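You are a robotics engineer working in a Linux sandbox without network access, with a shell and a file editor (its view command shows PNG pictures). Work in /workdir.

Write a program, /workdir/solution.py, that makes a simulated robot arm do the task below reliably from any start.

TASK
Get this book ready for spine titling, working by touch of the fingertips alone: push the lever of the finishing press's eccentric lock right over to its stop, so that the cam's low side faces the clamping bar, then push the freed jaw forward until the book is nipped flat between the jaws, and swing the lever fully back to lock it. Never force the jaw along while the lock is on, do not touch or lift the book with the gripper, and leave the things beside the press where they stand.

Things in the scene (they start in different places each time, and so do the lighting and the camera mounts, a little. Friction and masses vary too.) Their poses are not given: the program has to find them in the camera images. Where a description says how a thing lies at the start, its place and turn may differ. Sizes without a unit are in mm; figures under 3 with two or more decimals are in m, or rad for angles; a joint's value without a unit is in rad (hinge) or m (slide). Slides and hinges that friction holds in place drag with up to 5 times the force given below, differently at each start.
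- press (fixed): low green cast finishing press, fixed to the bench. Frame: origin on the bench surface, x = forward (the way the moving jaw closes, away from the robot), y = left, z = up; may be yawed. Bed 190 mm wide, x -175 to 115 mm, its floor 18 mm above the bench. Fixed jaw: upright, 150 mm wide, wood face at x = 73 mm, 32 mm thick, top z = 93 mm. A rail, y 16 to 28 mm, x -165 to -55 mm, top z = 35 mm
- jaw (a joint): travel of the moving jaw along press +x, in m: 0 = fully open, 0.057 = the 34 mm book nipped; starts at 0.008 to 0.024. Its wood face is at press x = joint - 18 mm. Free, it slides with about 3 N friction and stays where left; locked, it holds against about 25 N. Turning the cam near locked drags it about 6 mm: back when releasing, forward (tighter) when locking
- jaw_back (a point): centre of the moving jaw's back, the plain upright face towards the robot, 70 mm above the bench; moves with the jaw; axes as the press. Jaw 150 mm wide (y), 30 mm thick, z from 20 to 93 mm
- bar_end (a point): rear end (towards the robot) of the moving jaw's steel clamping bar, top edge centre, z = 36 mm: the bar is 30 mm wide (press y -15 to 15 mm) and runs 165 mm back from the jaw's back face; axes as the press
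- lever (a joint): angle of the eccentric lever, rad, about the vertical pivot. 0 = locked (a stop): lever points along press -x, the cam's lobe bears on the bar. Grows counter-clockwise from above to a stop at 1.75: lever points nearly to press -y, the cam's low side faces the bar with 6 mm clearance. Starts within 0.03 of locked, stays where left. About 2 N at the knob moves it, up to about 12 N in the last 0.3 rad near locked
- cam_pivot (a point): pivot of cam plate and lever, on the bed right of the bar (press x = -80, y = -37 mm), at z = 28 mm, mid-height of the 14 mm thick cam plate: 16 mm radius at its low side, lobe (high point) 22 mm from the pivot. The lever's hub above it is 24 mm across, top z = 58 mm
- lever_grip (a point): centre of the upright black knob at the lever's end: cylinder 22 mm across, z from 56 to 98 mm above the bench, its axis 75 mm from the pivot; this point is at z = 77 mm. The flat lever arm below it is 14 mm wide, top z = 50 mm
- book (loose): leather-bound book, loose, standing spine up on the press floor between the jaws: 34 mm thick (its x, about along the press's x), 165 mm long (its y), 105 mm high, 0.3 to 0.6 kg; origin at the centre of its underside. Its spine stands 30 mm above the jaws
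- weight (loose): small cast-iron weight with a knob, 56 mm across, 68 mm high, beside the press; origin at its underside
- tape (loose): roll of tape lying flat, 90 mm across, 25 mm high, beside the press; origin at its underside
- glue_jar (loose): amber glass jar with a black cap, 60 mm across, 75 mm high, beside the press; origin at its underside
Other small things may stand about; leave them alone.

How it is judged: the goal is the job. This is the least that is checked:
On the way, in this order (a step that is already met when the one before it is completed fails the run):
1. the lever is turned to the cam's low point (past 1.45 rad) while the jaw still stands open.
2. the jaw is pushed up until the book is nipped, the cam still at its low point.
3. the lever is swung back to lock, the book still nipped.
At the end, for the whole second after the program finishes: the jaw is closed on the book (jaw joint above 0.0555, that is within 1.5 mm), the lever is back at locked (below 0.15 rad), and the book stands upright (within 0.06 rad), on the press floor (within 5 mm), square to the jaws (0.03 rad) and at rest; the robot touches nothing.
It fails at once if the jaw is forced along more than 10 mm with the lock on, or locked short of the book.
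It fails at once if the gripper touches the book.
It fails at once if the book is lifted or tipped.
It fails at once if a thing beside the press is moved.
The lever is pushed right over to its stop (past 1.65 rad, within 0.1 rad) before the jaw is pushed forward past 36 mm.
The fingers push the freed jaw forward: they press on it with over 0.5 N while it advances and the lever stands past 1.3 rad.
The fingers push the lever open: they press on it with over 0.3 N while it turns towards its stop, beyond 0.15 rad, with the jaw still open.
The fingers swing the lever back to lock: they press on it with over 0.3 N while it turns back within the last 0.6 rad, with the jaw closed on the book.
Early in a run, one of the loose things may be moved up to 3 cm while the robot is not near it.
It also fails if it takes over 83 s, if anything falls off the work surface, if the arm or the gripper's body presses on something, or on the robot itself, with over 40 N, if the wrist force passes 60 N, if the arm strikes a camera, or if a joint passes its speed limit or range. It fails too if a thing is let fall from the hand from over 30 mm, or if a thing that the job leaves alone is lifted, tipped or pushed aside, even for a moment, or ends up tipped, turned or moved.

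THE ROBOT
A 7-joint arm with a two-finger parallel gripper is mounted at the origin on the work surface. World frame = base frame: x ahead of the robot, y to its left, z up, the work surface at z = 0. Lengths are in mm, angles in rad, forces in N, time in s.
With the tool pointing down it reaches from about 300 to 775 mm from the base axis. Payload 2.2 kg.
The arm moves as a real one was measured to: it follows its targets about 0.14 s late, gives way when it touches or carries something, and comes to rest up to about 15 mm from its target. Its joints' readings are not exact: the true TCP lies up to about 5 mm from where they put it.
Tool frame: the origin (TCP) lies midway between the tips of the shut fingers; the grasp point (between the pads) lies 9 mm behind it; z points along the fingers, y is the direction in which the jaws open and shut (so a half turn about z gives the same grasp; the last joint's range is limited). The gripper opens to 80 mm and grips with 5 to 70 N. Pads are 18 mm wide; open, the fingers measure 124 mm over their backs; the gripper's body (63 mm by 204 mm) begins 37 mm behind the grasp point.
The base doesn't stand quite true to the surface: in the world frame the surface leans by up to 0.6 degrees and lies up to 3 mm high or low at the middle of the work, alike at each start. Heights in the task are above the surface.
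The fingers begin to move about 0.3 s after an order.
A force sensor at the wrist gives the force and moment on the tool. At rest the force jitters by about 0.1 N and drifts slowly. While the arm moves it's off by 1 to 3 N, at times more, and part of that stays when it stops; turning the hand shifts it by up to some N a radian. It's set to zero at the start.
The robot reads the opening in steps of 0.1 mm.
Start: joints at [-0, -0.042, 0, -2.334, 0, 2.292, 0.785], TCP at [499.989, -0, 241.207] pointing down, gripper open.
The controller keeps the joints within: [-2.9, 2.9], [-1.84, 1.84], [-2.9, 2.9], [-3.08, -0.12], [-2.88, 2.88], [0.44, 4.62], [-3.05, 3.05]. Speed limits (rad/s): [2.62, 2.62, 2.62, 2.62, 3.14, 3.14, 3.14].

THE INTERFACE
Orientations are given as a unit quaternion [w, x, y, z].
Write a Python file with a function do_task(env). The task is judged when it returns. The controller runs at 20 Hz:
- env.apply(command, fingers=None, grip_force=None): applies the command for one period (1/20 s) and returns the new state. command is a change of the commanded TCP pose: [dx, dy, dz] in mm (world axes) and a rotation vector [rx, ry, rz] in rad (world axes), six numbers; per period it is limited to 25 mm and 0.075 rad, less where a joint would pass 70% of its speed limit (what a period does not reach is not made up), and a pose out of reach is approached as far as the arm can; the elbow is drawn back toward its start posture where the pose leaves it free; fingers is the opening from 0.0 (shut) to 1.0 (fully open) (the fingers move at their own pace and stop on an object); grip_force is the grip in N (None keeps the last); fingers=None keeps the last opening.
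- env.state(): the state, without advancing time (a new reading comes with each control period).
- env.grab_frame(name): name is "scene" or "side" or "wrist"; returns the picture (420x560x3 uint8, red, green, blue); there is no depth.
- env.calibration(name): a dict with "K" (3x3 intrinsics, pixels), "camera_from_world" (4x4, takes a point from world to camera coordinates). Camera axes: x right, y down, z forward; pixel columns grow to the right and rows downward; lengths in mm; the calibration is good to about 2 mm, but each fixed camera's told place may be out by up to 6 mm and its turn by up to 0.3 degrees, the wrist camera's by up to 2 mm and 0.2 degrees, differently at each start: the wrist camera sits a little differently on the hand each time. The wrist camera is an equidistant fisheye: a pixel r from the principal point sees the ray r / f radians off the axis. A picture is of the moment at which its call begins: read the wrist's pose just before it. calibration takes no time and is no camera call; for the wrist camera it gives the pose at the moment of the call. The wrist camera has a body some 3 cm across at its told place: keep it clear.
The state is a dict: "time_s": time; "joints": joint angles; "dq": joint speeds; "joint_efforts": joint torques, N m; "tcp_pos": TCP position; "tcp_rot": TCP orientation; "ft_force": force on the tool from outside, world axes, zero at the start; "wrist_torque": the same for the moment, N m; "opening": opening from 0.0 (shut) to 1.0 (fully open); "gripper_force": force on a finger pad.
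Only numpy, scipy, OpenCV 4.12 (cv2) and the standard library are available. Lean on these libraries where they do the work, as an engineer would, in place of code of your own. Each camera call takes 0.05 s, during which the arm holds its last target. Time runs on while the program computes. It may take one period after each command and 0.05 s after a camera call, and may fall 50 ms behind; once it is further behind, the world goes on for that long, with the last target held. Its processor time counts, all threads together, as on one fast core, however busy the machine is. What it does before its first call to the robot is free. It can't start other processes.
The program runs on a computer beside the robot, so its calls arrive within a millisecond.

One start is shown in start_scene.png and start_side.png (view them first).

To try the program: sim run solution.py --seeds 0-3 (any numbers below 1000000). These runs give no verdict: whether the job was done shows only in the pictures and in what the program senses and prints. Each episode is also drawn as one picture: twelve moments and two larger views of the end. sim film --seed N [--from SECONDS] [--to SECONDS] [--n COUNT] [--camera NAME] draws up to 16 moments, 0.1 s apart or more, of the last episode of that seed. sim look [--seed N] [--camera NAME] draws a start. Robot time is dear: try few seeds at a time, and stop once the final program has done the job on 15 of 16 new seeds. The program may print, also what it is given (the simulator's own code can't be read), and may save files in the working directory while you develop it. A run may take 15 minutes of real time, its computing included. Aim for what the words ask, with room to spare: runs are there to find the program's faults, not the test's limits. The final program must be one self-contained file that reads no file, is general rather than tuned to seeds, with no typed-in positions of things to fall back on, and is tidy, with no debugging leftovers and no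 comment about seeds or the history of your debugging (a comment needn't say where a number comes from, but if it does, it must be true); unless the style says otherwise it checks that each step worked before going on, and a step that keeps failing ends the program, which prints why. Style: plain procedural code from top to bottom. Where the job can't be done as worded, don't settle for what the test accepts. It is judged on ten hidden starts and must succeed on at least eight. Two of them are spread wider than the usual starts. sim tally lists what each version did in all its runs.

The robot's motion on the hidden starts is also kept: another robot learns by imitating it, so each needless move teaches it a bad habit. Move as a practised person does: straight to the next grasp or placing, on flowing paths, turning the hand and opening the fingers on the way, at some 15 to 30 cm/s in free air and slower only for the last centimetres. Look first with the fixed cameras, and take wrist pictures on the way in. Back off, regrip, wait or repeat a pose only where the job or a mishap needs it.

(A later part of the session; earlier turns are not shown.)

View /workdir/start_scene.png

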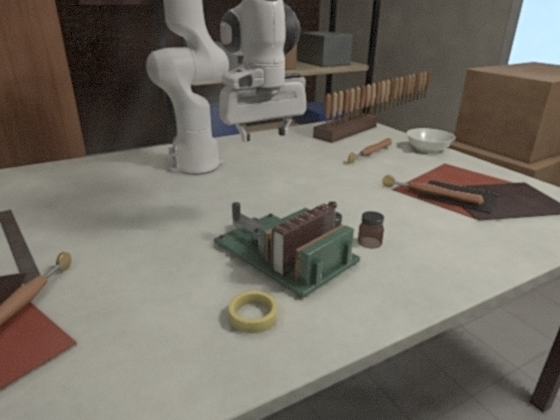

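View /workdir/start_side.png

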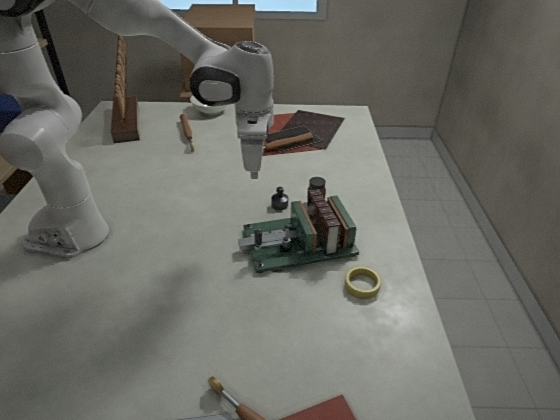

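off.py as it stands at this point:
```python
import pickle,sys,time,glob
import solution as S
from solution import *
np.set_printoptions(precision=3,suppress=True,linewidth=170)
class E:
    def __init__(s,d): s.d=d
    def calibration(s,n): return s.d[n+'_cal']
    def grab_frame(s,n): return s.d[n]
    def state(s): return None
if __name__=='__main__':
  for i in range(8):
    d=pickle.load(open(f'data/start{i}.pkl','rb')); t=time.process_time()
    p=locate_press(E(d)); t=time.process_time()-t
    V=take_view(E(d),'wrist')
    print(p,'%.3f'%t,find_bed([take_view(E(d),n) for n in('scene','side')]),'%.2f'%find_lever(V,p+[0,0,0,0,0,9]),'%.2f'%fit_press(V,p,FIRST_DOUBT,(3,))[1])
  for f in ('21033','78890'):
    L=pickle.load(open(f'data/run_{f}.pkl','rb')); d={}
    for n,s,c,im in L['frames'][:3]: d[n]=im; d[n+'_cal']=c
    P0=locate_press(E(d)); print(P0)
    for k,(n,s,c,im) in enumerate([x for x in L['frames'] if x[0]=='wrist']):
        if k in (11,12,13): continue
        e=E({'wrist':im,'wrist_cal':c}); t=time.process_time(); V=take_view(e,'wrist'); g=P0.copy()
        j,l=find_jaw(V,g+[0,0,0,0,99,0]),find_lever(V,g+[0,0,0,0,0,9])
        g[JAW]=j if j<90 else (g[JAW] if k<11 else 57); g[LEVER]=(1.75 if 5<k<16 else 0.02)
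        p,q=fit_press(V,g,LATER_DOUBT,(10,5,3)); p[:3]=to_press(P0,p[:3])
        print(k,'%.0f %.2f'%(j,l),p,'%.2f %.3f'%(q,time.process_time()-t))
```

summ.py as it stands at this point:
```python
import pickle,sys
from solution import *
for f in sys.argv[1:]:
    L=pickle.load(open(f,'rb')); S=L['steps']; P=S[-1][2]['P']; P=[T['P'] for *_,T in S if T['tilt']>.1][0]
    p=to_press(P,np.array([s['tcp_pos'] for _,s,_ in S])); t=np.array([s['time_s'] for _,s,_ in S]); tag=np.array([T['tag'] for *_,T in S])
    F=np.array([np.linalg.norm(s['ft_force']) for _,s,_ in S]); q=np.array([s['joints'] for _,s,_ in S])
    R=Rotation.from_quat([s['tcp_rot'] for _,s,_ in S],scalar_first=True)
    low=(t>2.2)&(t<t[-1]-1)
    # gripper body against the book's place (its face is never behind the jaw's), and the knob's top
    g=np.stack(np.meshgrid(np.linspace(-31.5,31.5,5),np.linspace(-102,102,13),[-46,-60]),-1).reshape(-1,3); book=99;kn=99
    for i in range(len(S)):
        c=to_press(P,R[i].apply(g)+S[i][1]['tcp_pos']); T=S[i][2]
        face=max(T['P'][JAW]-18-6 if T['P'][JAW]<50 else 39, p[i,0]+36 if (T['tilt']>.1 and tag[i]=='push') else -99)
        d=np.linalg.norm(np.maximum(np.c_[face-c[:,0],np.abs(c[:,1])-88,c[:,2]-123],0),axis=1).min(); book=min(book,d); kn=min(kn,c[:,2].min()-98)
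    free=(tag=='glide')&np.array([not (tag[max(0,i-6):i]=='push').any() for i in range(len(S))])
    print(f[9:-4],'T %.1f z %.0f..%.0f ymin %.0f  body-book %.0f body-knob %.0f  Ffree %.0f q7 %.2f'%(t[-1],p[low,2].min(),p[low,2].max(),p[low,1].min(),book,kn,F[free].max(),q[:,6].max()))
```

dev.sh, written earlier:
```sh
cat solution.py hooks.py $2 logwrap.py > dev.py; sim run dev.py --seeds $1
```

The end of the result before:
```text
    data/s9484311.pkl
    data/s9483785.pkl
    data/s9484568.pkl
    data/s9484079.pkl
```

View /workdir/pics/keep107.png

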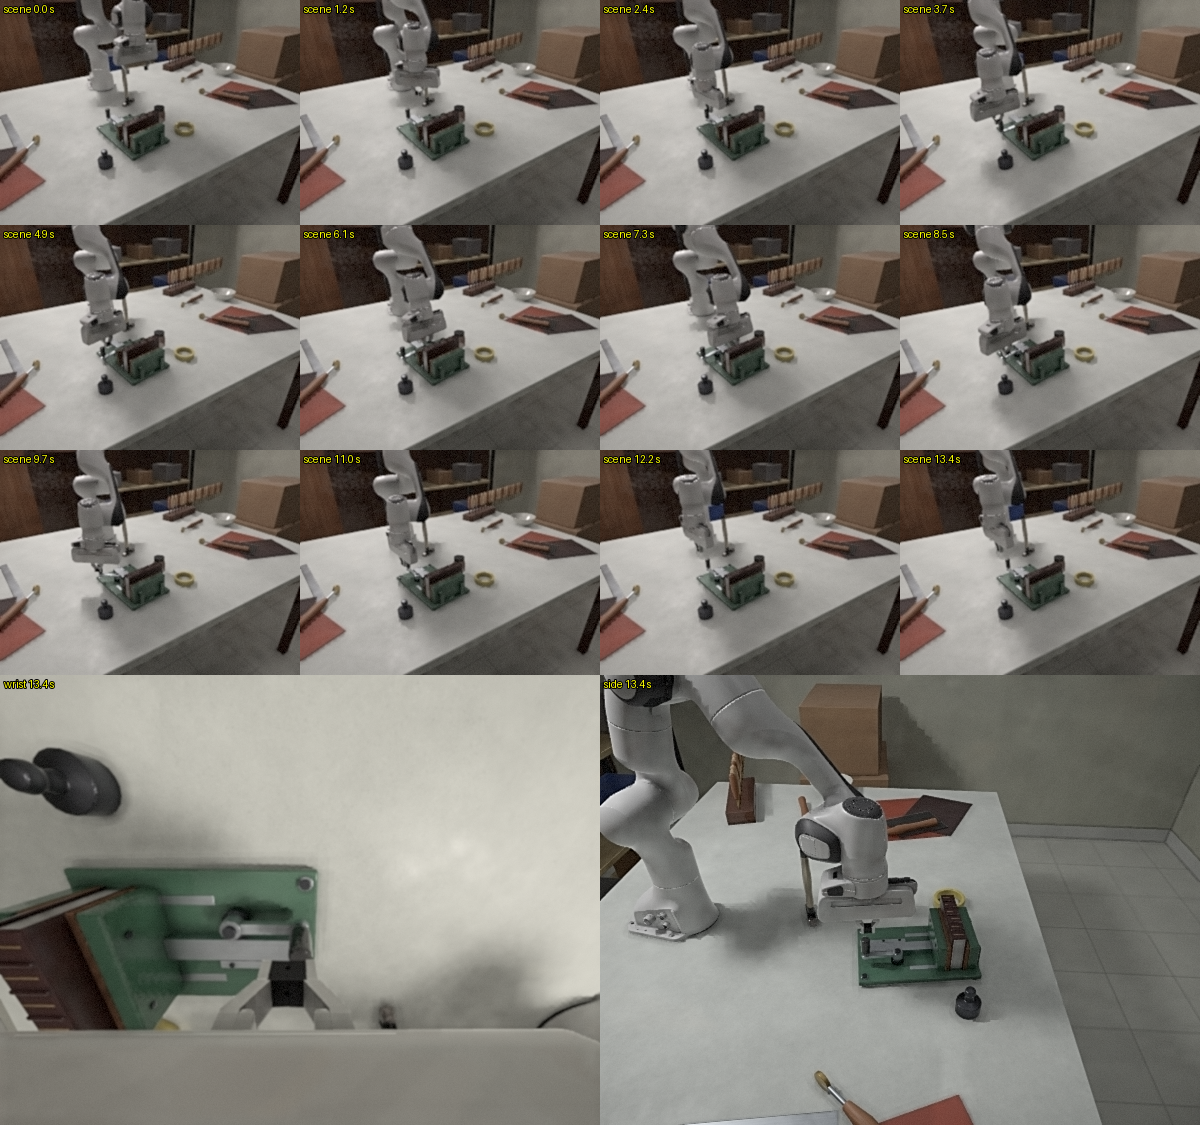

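```bash
cd /workdir; cat > ham.py <<'E'
import pickle
from off import *
R=[]
for f in ('9484311','9483785','9484568','9484079'):
    d=pickle.load(open(f'data/s{f}.pkl','rb')); print(locate_press(E(d))); R.append(np.hstack([d[n] for n in('scene','side','wrist')]))
cv2.imwrite('pics/o.png',np.vstack(R)[...,::-1])
E
python3 ham.py
```

View /workdir/pics/o.png

```text
[642.485 -96.593  -3.931   0.144  15.167  -0.012]
[663.916 148.462  -6.047  -0.103  17.593   0.003]
[670.823 -55.72   -3.344   0.068   8.      0.006]
[ 662.983 -110.182   -3.303    0.135    8.       0.005]
```

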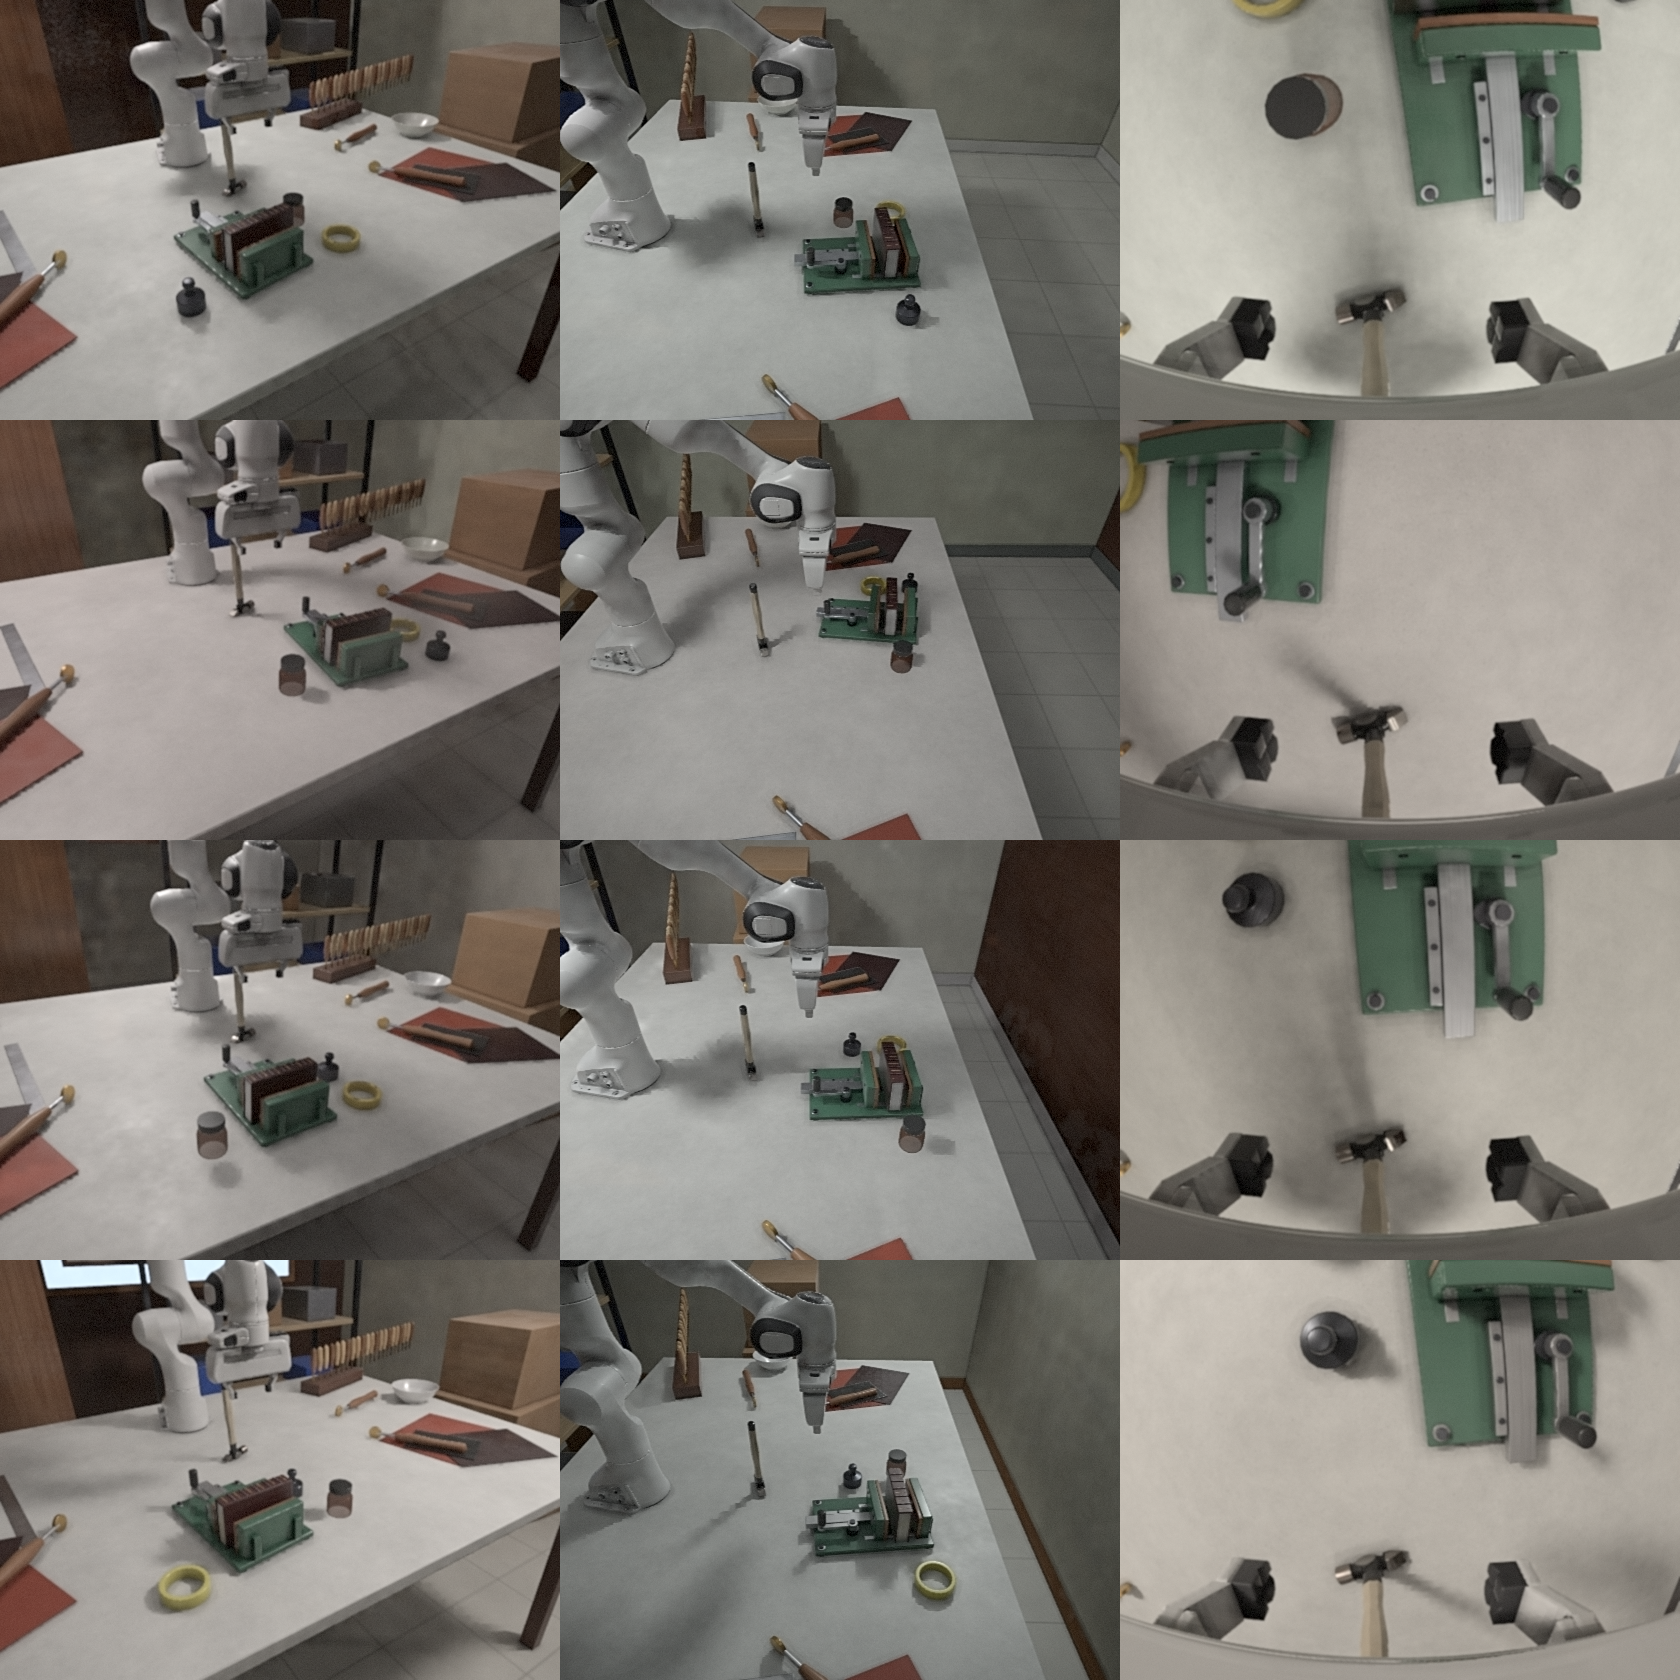

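```bash
cd /workdir; cat > tri.py <<'E'
import pickle
from off import *
def tri(d,px):
    A=[];b=[]
    for n,p in px.items():
        c=d[n+'_cal']; T=np.linalg.inv(c['camera_from_world']); r=T[:3,:3]@np.linalg.solve(c['K'],[*p,1]); r/=np.linalg.norm(r); M=np.eye(3)-np.outer(r,r); A.append(M); b.append(M@T[:3,3])
    return np.linalg.lstsq(np.vstack(A),np.concatenate(b),rcond=None)[0]
d=pickle.load(open('data/s9483785.pkl','rb')); print(tri(d,{'scene':(236,119),'side':(194,164)}),tri(d,{'scene':(241,189),'side':(203,227)}))
d=pickle.load(open('data/s9484079.pkl','rb')); print(tri(d,{'scene':(228,122),'side':(191,162)}),tri(d,{'scene':(234,192),'side':(199,229)}))
E
python3 tri.py; mkdir -p looks; time (for s in $(seq 200 279); do f=$(sim look --seed $s --camera wrist | cut -d' ' -f2); mv $f looks/w$s.png; done); ls looks | wc -l
```

```text
[331.612  27.143 223.113] [325.627  33.235   5.735]
[333.302  23.5   233.015] [326.142  25.737  15.368]
80

real	2m33.793s
user	0m2.390s
sys	0m0.670s
```

```bash
cd /workdir; cat > scan.py <<'E'
import pickle,solution as S
from off import *
cal=pickle.load(open('data/start0.pkl','rb'))['wrist_cal']; T=[]; rows=[]
for s in range(200,280):
    im=cv2.imread(f'looks/w{s}.png')[...,::-1].copy(); V=take_view(E({'wrist':im,'wrist_cal':cal}),'wrist')
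    # wrist-only multi-start for this survey
    m=(V['green']>12)[:295]; ys,xs=np.nonzero(m); best=None
    y0=-6-(xs.mean()-275)*1.0
    for x in (600,640,680):
      for yaw in (-.25,0,.25):
        p=np.array([x,y0+80*yaw,0,yaw,8,0]); p[:4]=fit_press(V,p,FIRST_DOUBT*[2,2,1,2,1,1],(40,28,16,8))[0][:4]; p[4]=find_jaw(V,p); f=fit_press(V,p,FIRST_DOUBT,(6,3))
        if best is None or f[1]>best[1]: best=f
      if best[1]>.88: break
    ham=(V['light'][285:330,215:300]<70).sum()>60
    p=best[0]; tail=to_world(p,np.array([[-257,y,0.] for y in np.linspace(-100,35,28)]))
    rows.append((s,ham,*p[:2],p[3],best[1],np.linalg.norm(tail[:,:2]-[330,25],axis=1).min()))
    t=cv2.resize(im,(196,147),interpolation=cv2.INTER_AREA); cv2.putText(t,'%d%s'%(s,'H'*int(ham)),(2,142),0,.5,(255,255,0),1); T.append(t)
cv2.imwrite('pics/o.png',np.vstack([np.hstack(T[i:i+10]) for i in range(0,80,10)])[...,::-1])
R=np.array(rows); print(R[R[:,1]>0]); print('no hammer'); print(R[R[:,1]==0][np.argsort(-R[R[:,1]==0][:,6])][:15]); print(R.min(0),R.max(0))
E
python3 scan.py
```

View /workdir/pics/o.png

```text
[[ 201.       1.     657.434  107.216    0.053    0.915   74.323]
 [ 208.       1.     666.445  -33.568    0.028    0.913   84.408]
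 [ 209.       1.     658.963  122.34    -0.29     0.916   92.382]
 [ 212.       1.     649.087  -18.993    0.175    0.914   80.798]
 [ 213.       1.     637.828  112.263   -0.061    0.926   45.337]
 [ 215.       1.     649.904 -171.875    0.216    0.837  226.163]
 [ 219.       1.     660.274  -46.096    0.295    0.911  134.623]
 [ 223.       1.     662.756  -49.448   -0.112    0.83    81.997]
 [ 224.       1.     665.532  -20.795   -0.23     0.817   80.164]
 [ 226.       1.     667.471   51.215    0.198    0.878   79.244]
 [ 228.       1.     643.29  -110.758   -0.123    0.924   93.457]
 [ 229.       1.     646.322   99.205   -0.118    0.975   49.6  ]
 [ 231.       1.     633.355  171.771   -0.053    0.909   73.384]
 [ 236.       1.     663.147 -127.935    0.146    0.904  172.283]
 [ 237.       1.     668.951  -93.855    0.181    0.867  153.107]
 [ 240.       1.     671.348  -59.547   -0.05     0.912   93.935]
 [ 246.       1.     667.886  -33.961    0.134    0.922   98.016]
 [ 247.       1.     640.542  156.546    0.049    0.933   61.781]
 [ 250.       1.     662.938   79.298   -0.159    0.974   63.437]
 [ 256.       1.     630.965  135.071   -0.017    0.908   44.701]
 [ 260.       1.     670.448   94.45    -0.248    0.814   75.659]
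 [ 263.       1.     659.898  -55.086    0.058    1.      93.183]
 [ 266.       1.     657.103   63.378   -0.14     0.902   61.53 ]
 [ 268.       1.     644.945 -110.856    0.055    0.921  128.217]
 [ 271.       1.     627.859  193.374   -0.148    0.886  111.132]
 [ 272.       1.     678.877   -6.561    0.119    0.897   93.602]
 [ 273.       1.     666.972  -19.333    0.229    0.902  104.5  ]
 [ 274.       1.     678.653   39.932    0.22     0.882   90.469]
 [ 276.       1.     650.431  -84.369    0.217    0.915  144.395]
 [ 278.       1.     623.084 -189.202    0.058    0.942  197.293]]
no hammer
[[ 214.       0.     636.119 -118.172    0.245    0.905  178.202]
 [ 220.       0.     603.886  -99.889    0.254    0.967  156.403]
 [ 205.       0.     609.199 -182.744   -0.182    0.874  131.03 ]
 [ 265.       0.     636.189  -80.456    0.143    0.924  117.262]
 [ 202.       0.     620.272  -67.305    0.115    0.921   92.415]
 [ 267.       0.     632.979 -132.1     -0.283    0.919   83.815]
 [ 253.       0.     658.535  121.023    0.124    0.862   80.865]
 [ 206.       0.     631.936  -99.431   -0.103    0.943   80.533]
 [ 275.       0.     643.849  120.067   -0.273    0.934   78.71 ]
 [ 200.       0.     659.664  -38.232   -0.188    0.917   78.675]
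 [ 217.       0.     660.43    86.204    0.096    0.92    77.779]
 [ 244.       0.     634.271  -46.966    0.095    0.92    76.227]
 [ 257.       0.     640.02   151.475    0.265    0.867   75.346]
 [ 216.       0.     615.303  -62.846    0.059    0.908   73.022]
 [ 258.       0.     578.181  130.28    -0.23     0.879   71.089]]
[ 200.       0.     578.181 -189.202   -0.29     0.814   14.639] [279.      1.    678.877 194.53    0.297   1.    226.163]
```

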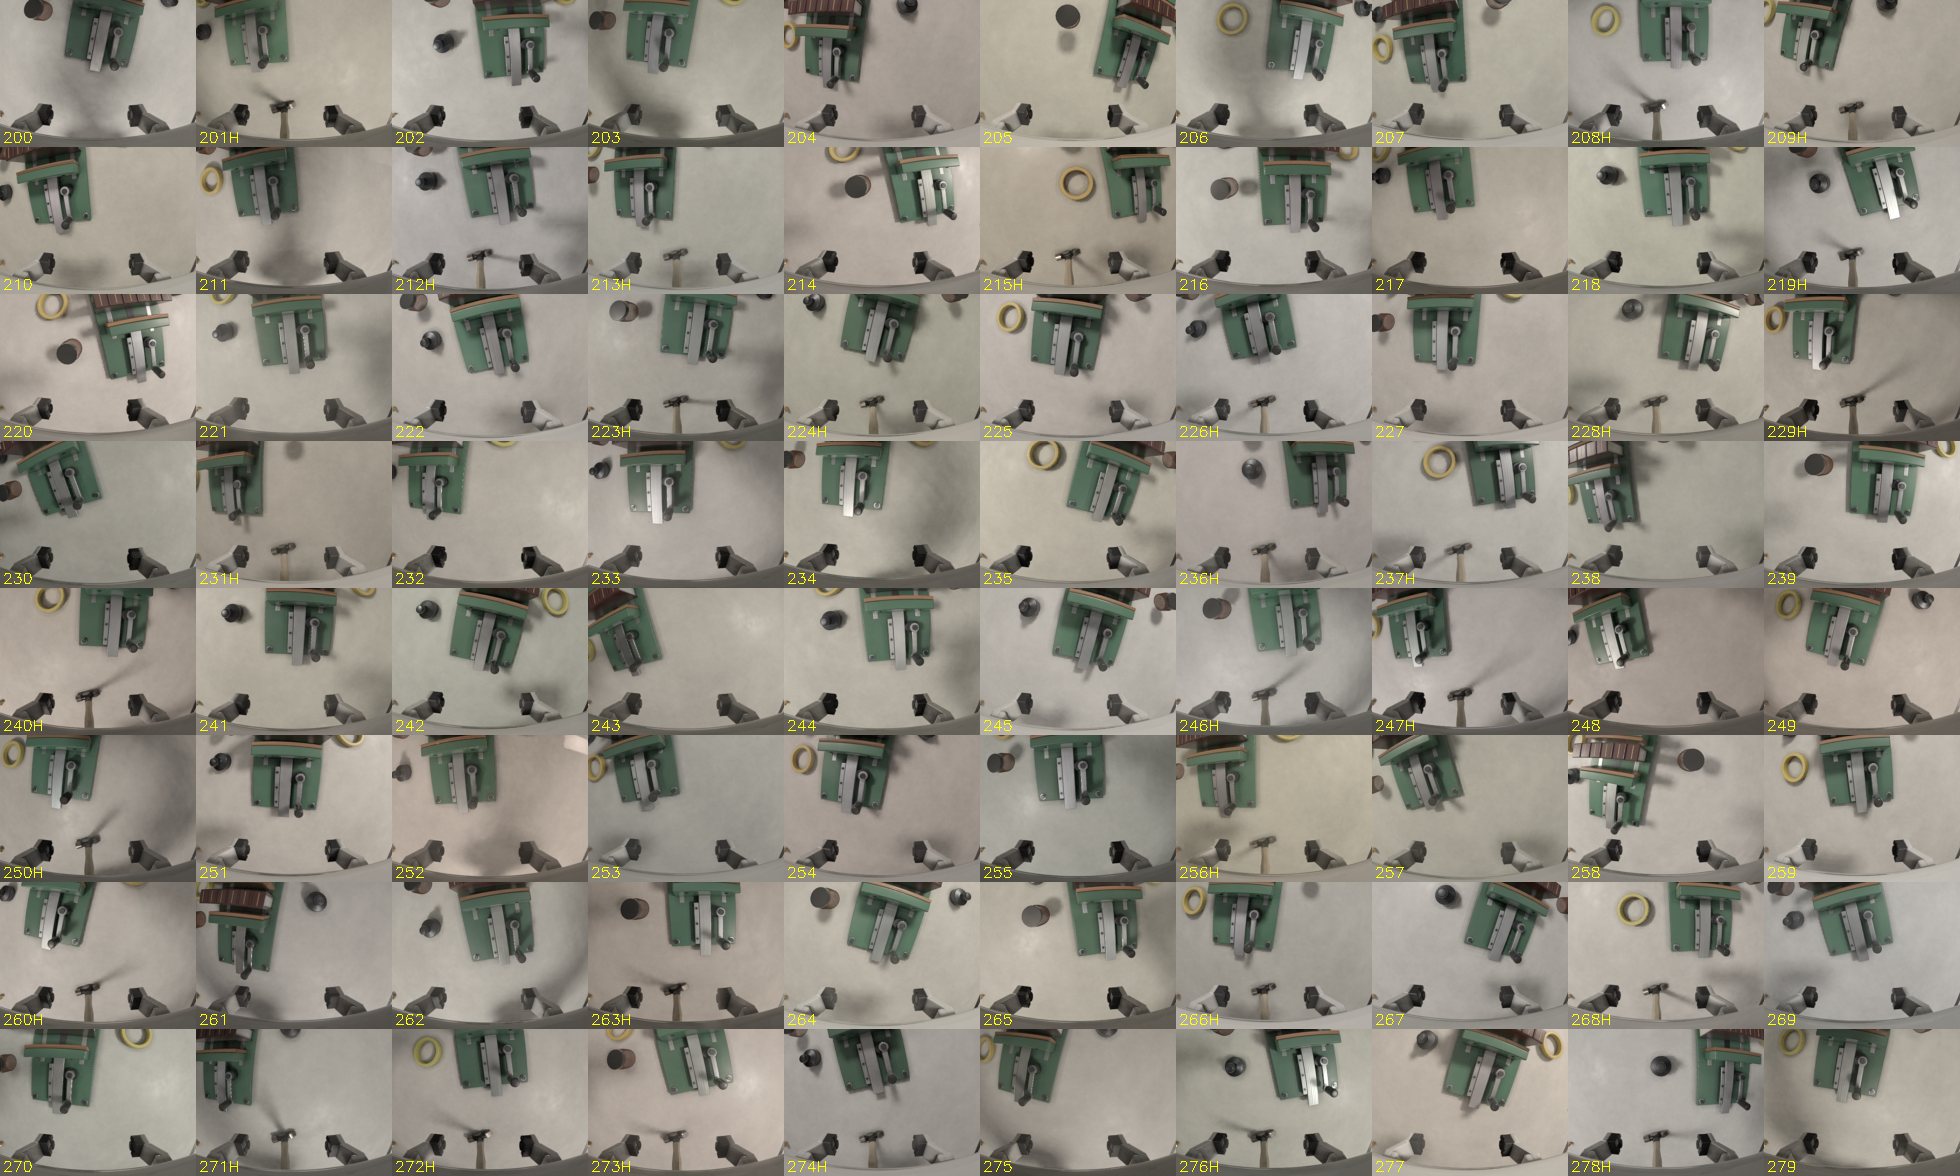

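```bash
cd /workdir; for s in 256 243 205 271; do sh dev.sh $s; done | grep -v "drawn\|printed:\|1 run" | tee out.txt; python3 summ.py $(grep -o 'data/run.*pkl' out.txt); sim film --seed 256 --from 1.2 --to 2.7 --n 4 --camera side; sim film --seed 256 --from 9.8 --to 12 --n 4 --camera side; ls pics | grep "_256\|_243\|_205\|_271"
```

```text
seed 256: ran (13.7 s)
  peaks (forces smoothed over 0.04 s; joint_speed as a share of its limit): {'wrist_N': 26.17, 'joint_speed': 0.47}
    look t=1.20 [631.159, 134.718, -5.488, -0.017, 10.174, 0.004] d [ 0.3 -0.4  0.2] 
    push t=4.50 True end err 0.8 lat [ 0.  -0.2  0.4] F 15.1
    look t=4.55 [631.99, 135.996, -5.136, -0.017, 5.294, 1.714] d [0.8 1.3 0.4] 
    push t=7.50 True end err -0.2 lat [-0.  -1.5  2.1] F 23.3
    push t=11.35 True end err 0.6 lat [ 0.3 -0.  -5.8] F 23.1
    look t=12.30 [630.509, 136.057, -5.157, -0.017, 57.399, -0.002] d [-1.5  0.  -0. ] 
    The book is nipped and the press is locked.
    data/run_39327.pkl
seed 243: ran (13.76 s, 0.06 s of it while the program computed)
  peaks (forces smoothed over 0.04 s; joint_speed as a share of its limit): {'wrist_N': 26.19, 'joint_speed': 0.45}
    look t=1.31 [606.79, 194.851, -4.373, 0.251, 11.74, 0.009] d [ 1.3 -0.3 -0.6] 
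    push t=4.66 True end err 1.2 lat [ 0.3 -1.7  0.3] F 14.5
    look t=4.71 [607.723, 195.17, -4.114, 0.252, 7.898, 1.73] d [1.  0.1 0.3] 
    push t=7.61 True end err -0.7 lat [ 0.  -1.6  2. ] F 23.2
    push t=11.41 True end err 0.1 lat [ 0.2 -0.  -6.3] F 20.1
    look t=12.36 [606.696, 195.377, -4.05, 0.252, 57.971, -0.01] d [-0.9  0.5  0.1] 
    The book is nipped and the press is locked.
    data/run_40207.pkl
seed 205: ran (13.5 s)
  peaks (forces smoothed over 0.04 s; joint_speed as a share of its limit): {'wrist_N': 26.7, 'joint_speed': 0.42}
    look t=1.25 [608.52, -183.348, -2.852, -0.186, 14.582, -0.02] d [-0.5 -0.7 -0.5] 
    push t=4.50 True end err -1.2 lat [-0.1  0.8  1.2] F 16.1
    look t=4.55 [608.954, -180.168, -2.252, -0.187, 9.404, 1.731] d [-0.2  3.2  0.6] 
    push t=7.30 True end err -2.1 lat [ 0.  -1.1  1.5] F 18.7
    push t=11.15 True end err -1.5 lat [ 0.3  0.  -7. ] F 26.9
    look t=12.10 [608.231, -181.15, -2.337, -0.186, 56.882, 0.035] d [-0.5 -1.1 -0.1] 
    The book is nipped and the press is locked.
    data/run_7062.pkl
seed 271: ran (14.32 s, 0.07 s of it while the program computed)
  peaks (forces smoothed over 0.04 s; joint_speed as a share of its limit): {'wrist_N': 23.66, 'joint_speed': 0.49}
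    look t=1.52 [628.963, 192.759, -4.871, -0.149, 11.698, 0.022] d [ 1.1 -0.1 -0.4] 
    push t=4.97 True end err 1.3 lat [ 0.3 -1.7 -0.1] F 13.1
    look t=5.02 [629.364, 192.572, -4.634, -0.149, 6.745, 1.75] d [ 0.4 -0.1  0.2] 
    push t=7.97 True end err 0.9 lat [ 0.  -1.9  1.9] F 21.3
    push t=11.97 True end err 0.6 lat [ 1.2 -0.  -5.6] F 24.2
    look t=12.92 [629.34, 193.033, -4.633, -0.148, 58.968, -0.009] d [-0.1  0.5  0. ] 
    The book is nipped and the press is locked.
    data/run_78521.pkl
39327 T 12.2 z 75..84 ymin -116  body-book 15 body-knob 14  Ffree 3 q7 2.60
40207 T 12.3 z 76..84 ymin -116  body-book 15 body-knob 16  Ffree 4 q7 2.39
7062 T 12.1 z 75..88 ymin -117  body-book 15 body-knob 16  Ffree 4 q7 2.11
78521 T 12.9 z 75..101 ymin -116  body-book 15 body-knob 13  Ffree 4 q7 2.87
picture: /workdir/pics/part_2_256.png
picture: /workdir/pics/part_3_256.png
film_42_256.png
film_43_243.png
film_44_205.png
film_45_271.png
part_2_256.png
part_3_256.png
```

```bash
cd /workdir; python3 - <<'E'
import cv2,numpy as np,glob
a=[cv2.imread(f'pics/part_{i}_256.png') for i in (2,3)]; print(a[0].shape)
top=np.vstack(a); 
e=np.hstack([cv2.imread(glob.glob(f'pics/film_*_{s}.png')[0])[760:1060,700:1100] for s in (256,243,205,271)])
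top=cv2.resize(top,(1600,int(top.shape[0]*1600/top.shape[1])),interpolation=cv2.INTER_CUBIC)
cv2.imwrite('pics/o.png',np.vstack([top,e]))
E
sim tally solution.py | tail -8; python3 -m pyflakes solution.py 2>/dev/null; grep -n "print\|seed" solution.py; awk 'length>125' solution.py | wc -l
```

View /workdir/pics/o.png

```text
(900, 1200, 3)
version 2, exp1.py: 2 runs, on seeds 0-1; peak wrist force 25 N, highest fall 0 mm, largest shift of a thing to be left alone 0 mm
version 3, dev.py: 2 runs, on seeds 2-3; peak wrist force 28 N, highest fall 0 mm, largest shift of a thing to be left alone 0 mm
version 4, dev.py: 4 runs, on seeds 4-7; peak wrist force 28 N, highest fall 0 mm, largest shift of a thing to be left alone 0 mm
version 5, dev.py: 3 runs, on seeds 8-10; peak wrist force 30 N, highest fall 0 mm, largest shift of a thing to be left alone 0 mm
version 6, dev.py: 1 runs, on seeds 7; peak wrist force 26 N, highest fall 0 mm, largest shift of a thing to be left alone 0 mm
version 7, dev.py: 1 runs, on seeds 0; peak wrist force 29 N, highest fall 0 mm, largest shift of a thing to be left alone 0 mm
version 8, solution.py as it stands: 16 runs, on seeds 100-115; peak wrist force 30 N, highest fall 0 mm, largest shift of a thing to be left alone 0 mm
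version 9, dev.py: 4 runs, on seeds 205,243,256,271; peak wrist force 27 N, highest fall 0 mm, largest shift of a thing to be left alone 0 mm
459:        print("Stopped: the cameras do not show the press.")
467:            print(f"Trying again: {fault}.")
471:            print(f"Stopped after {TRIES} tries: {fault}.")
473:    print("The book is nipped and the press is locked.")
0
```

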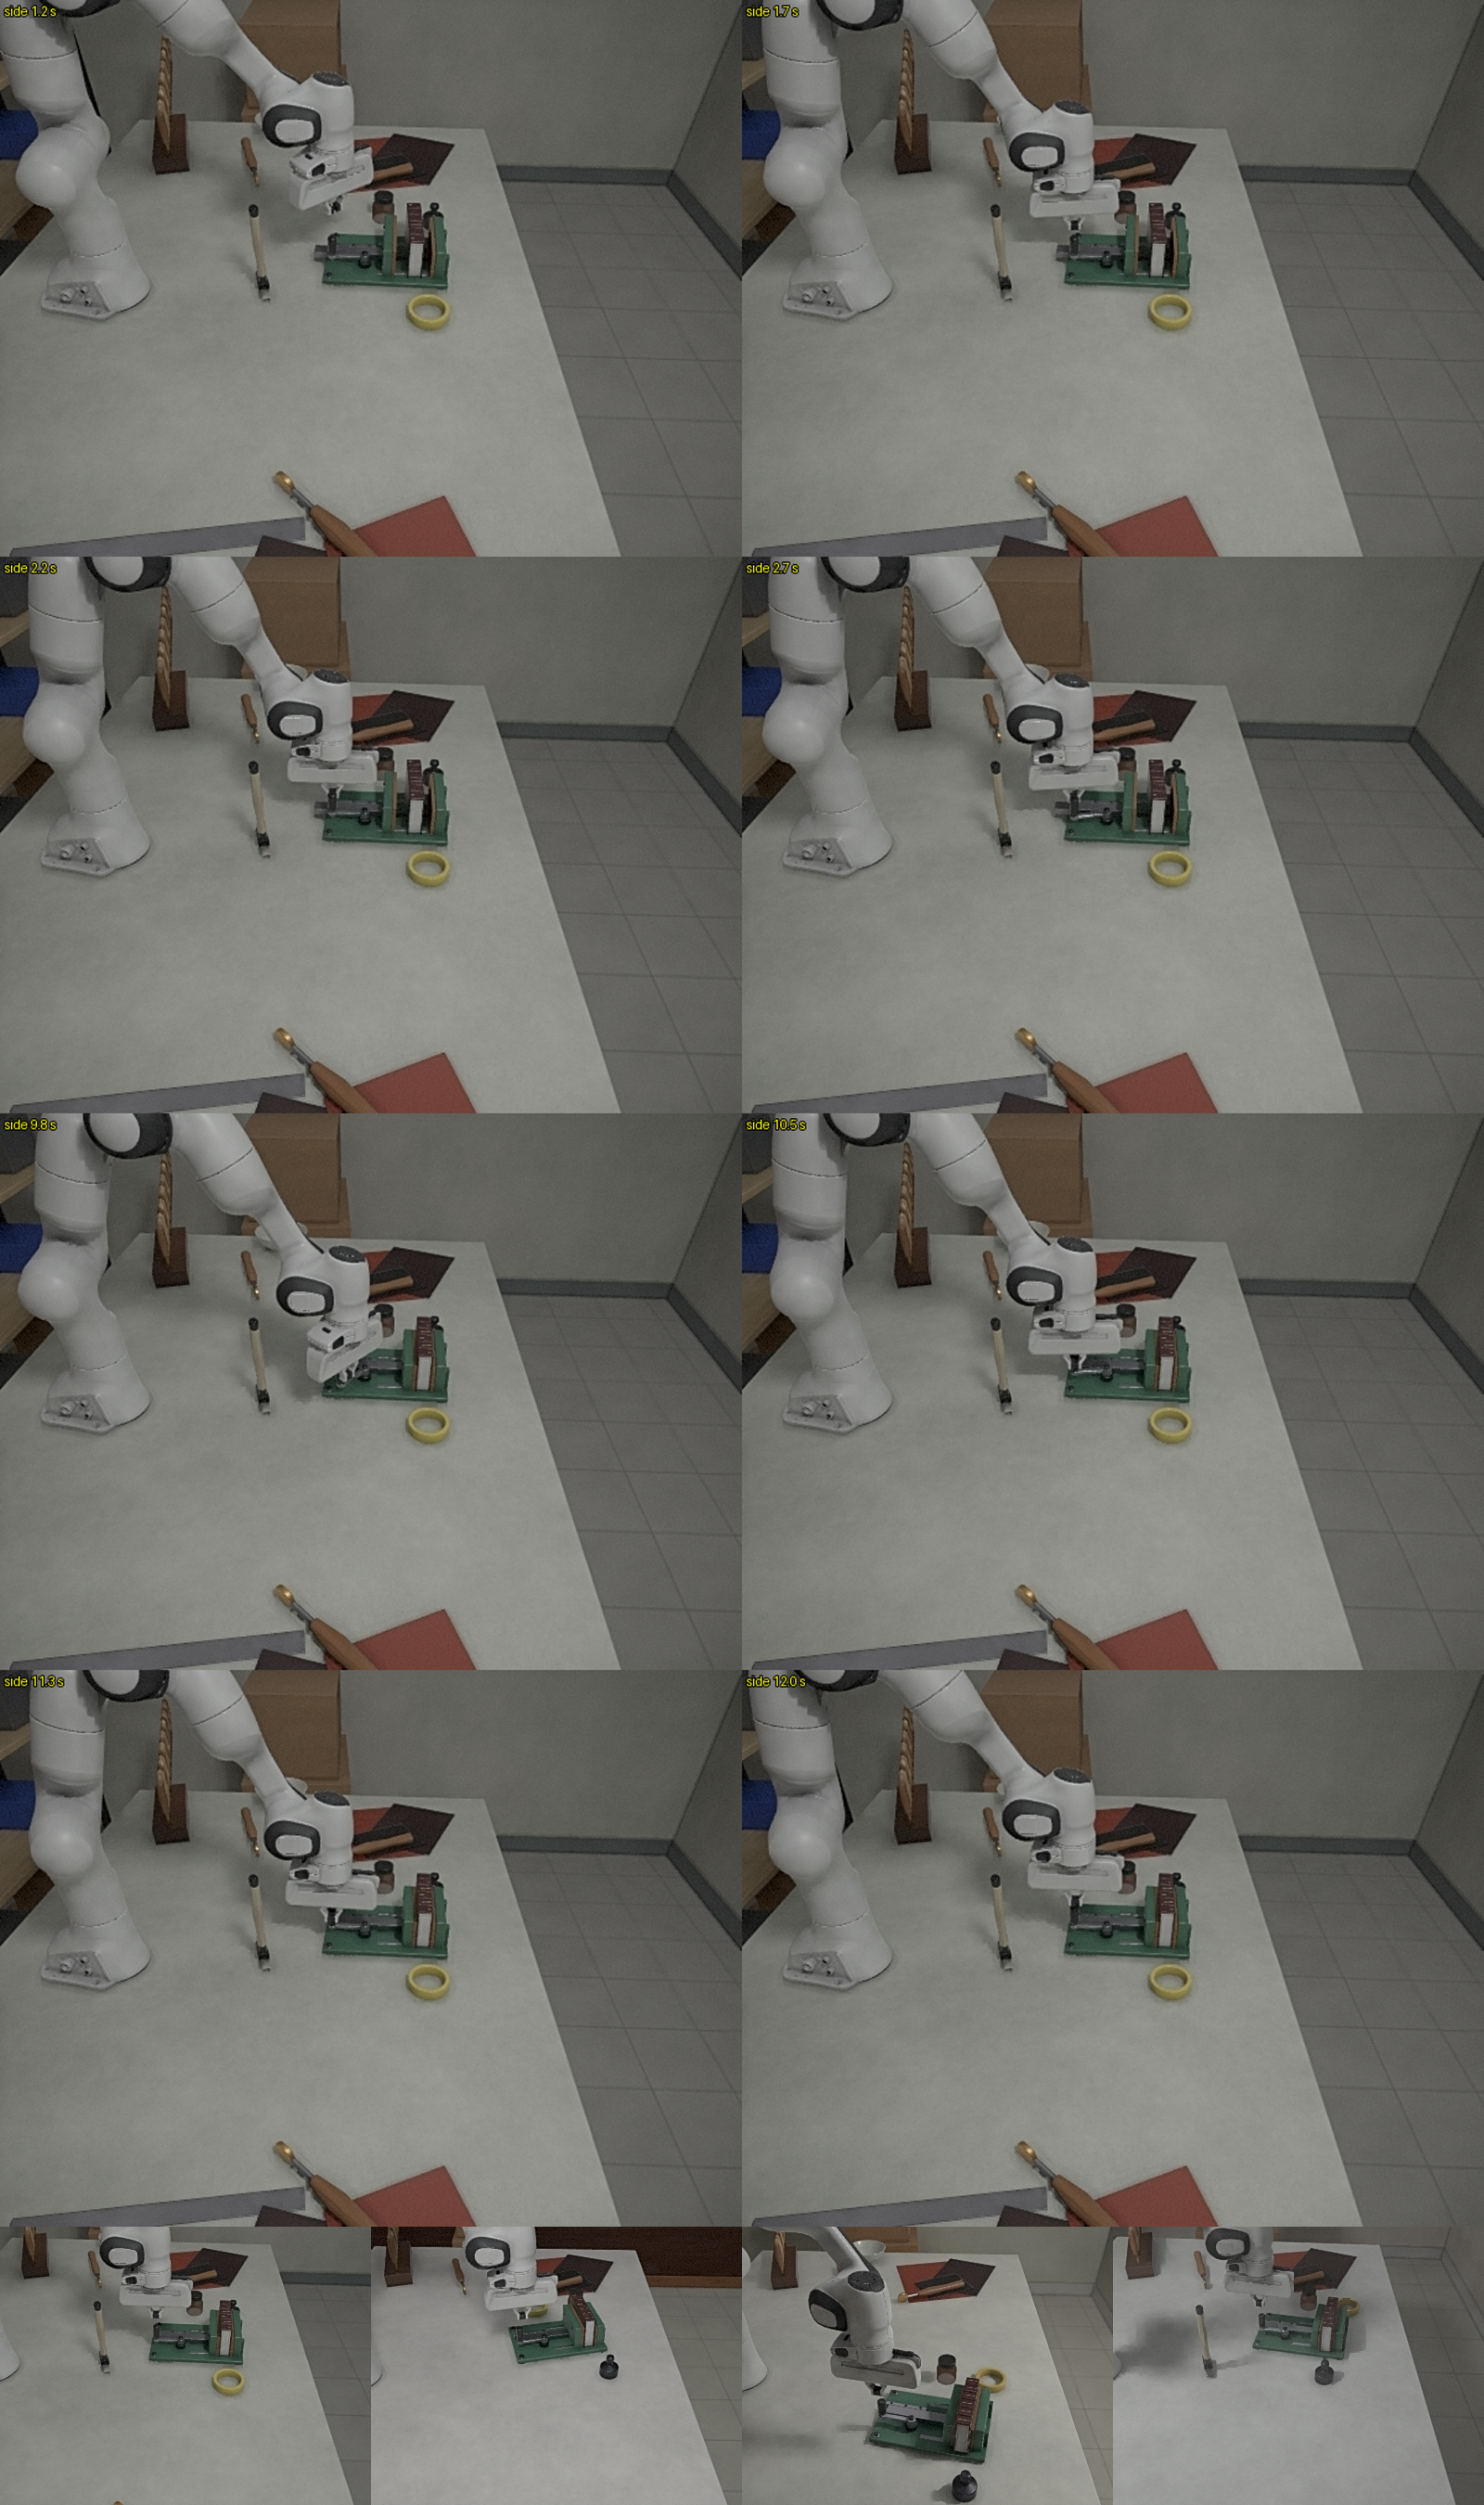

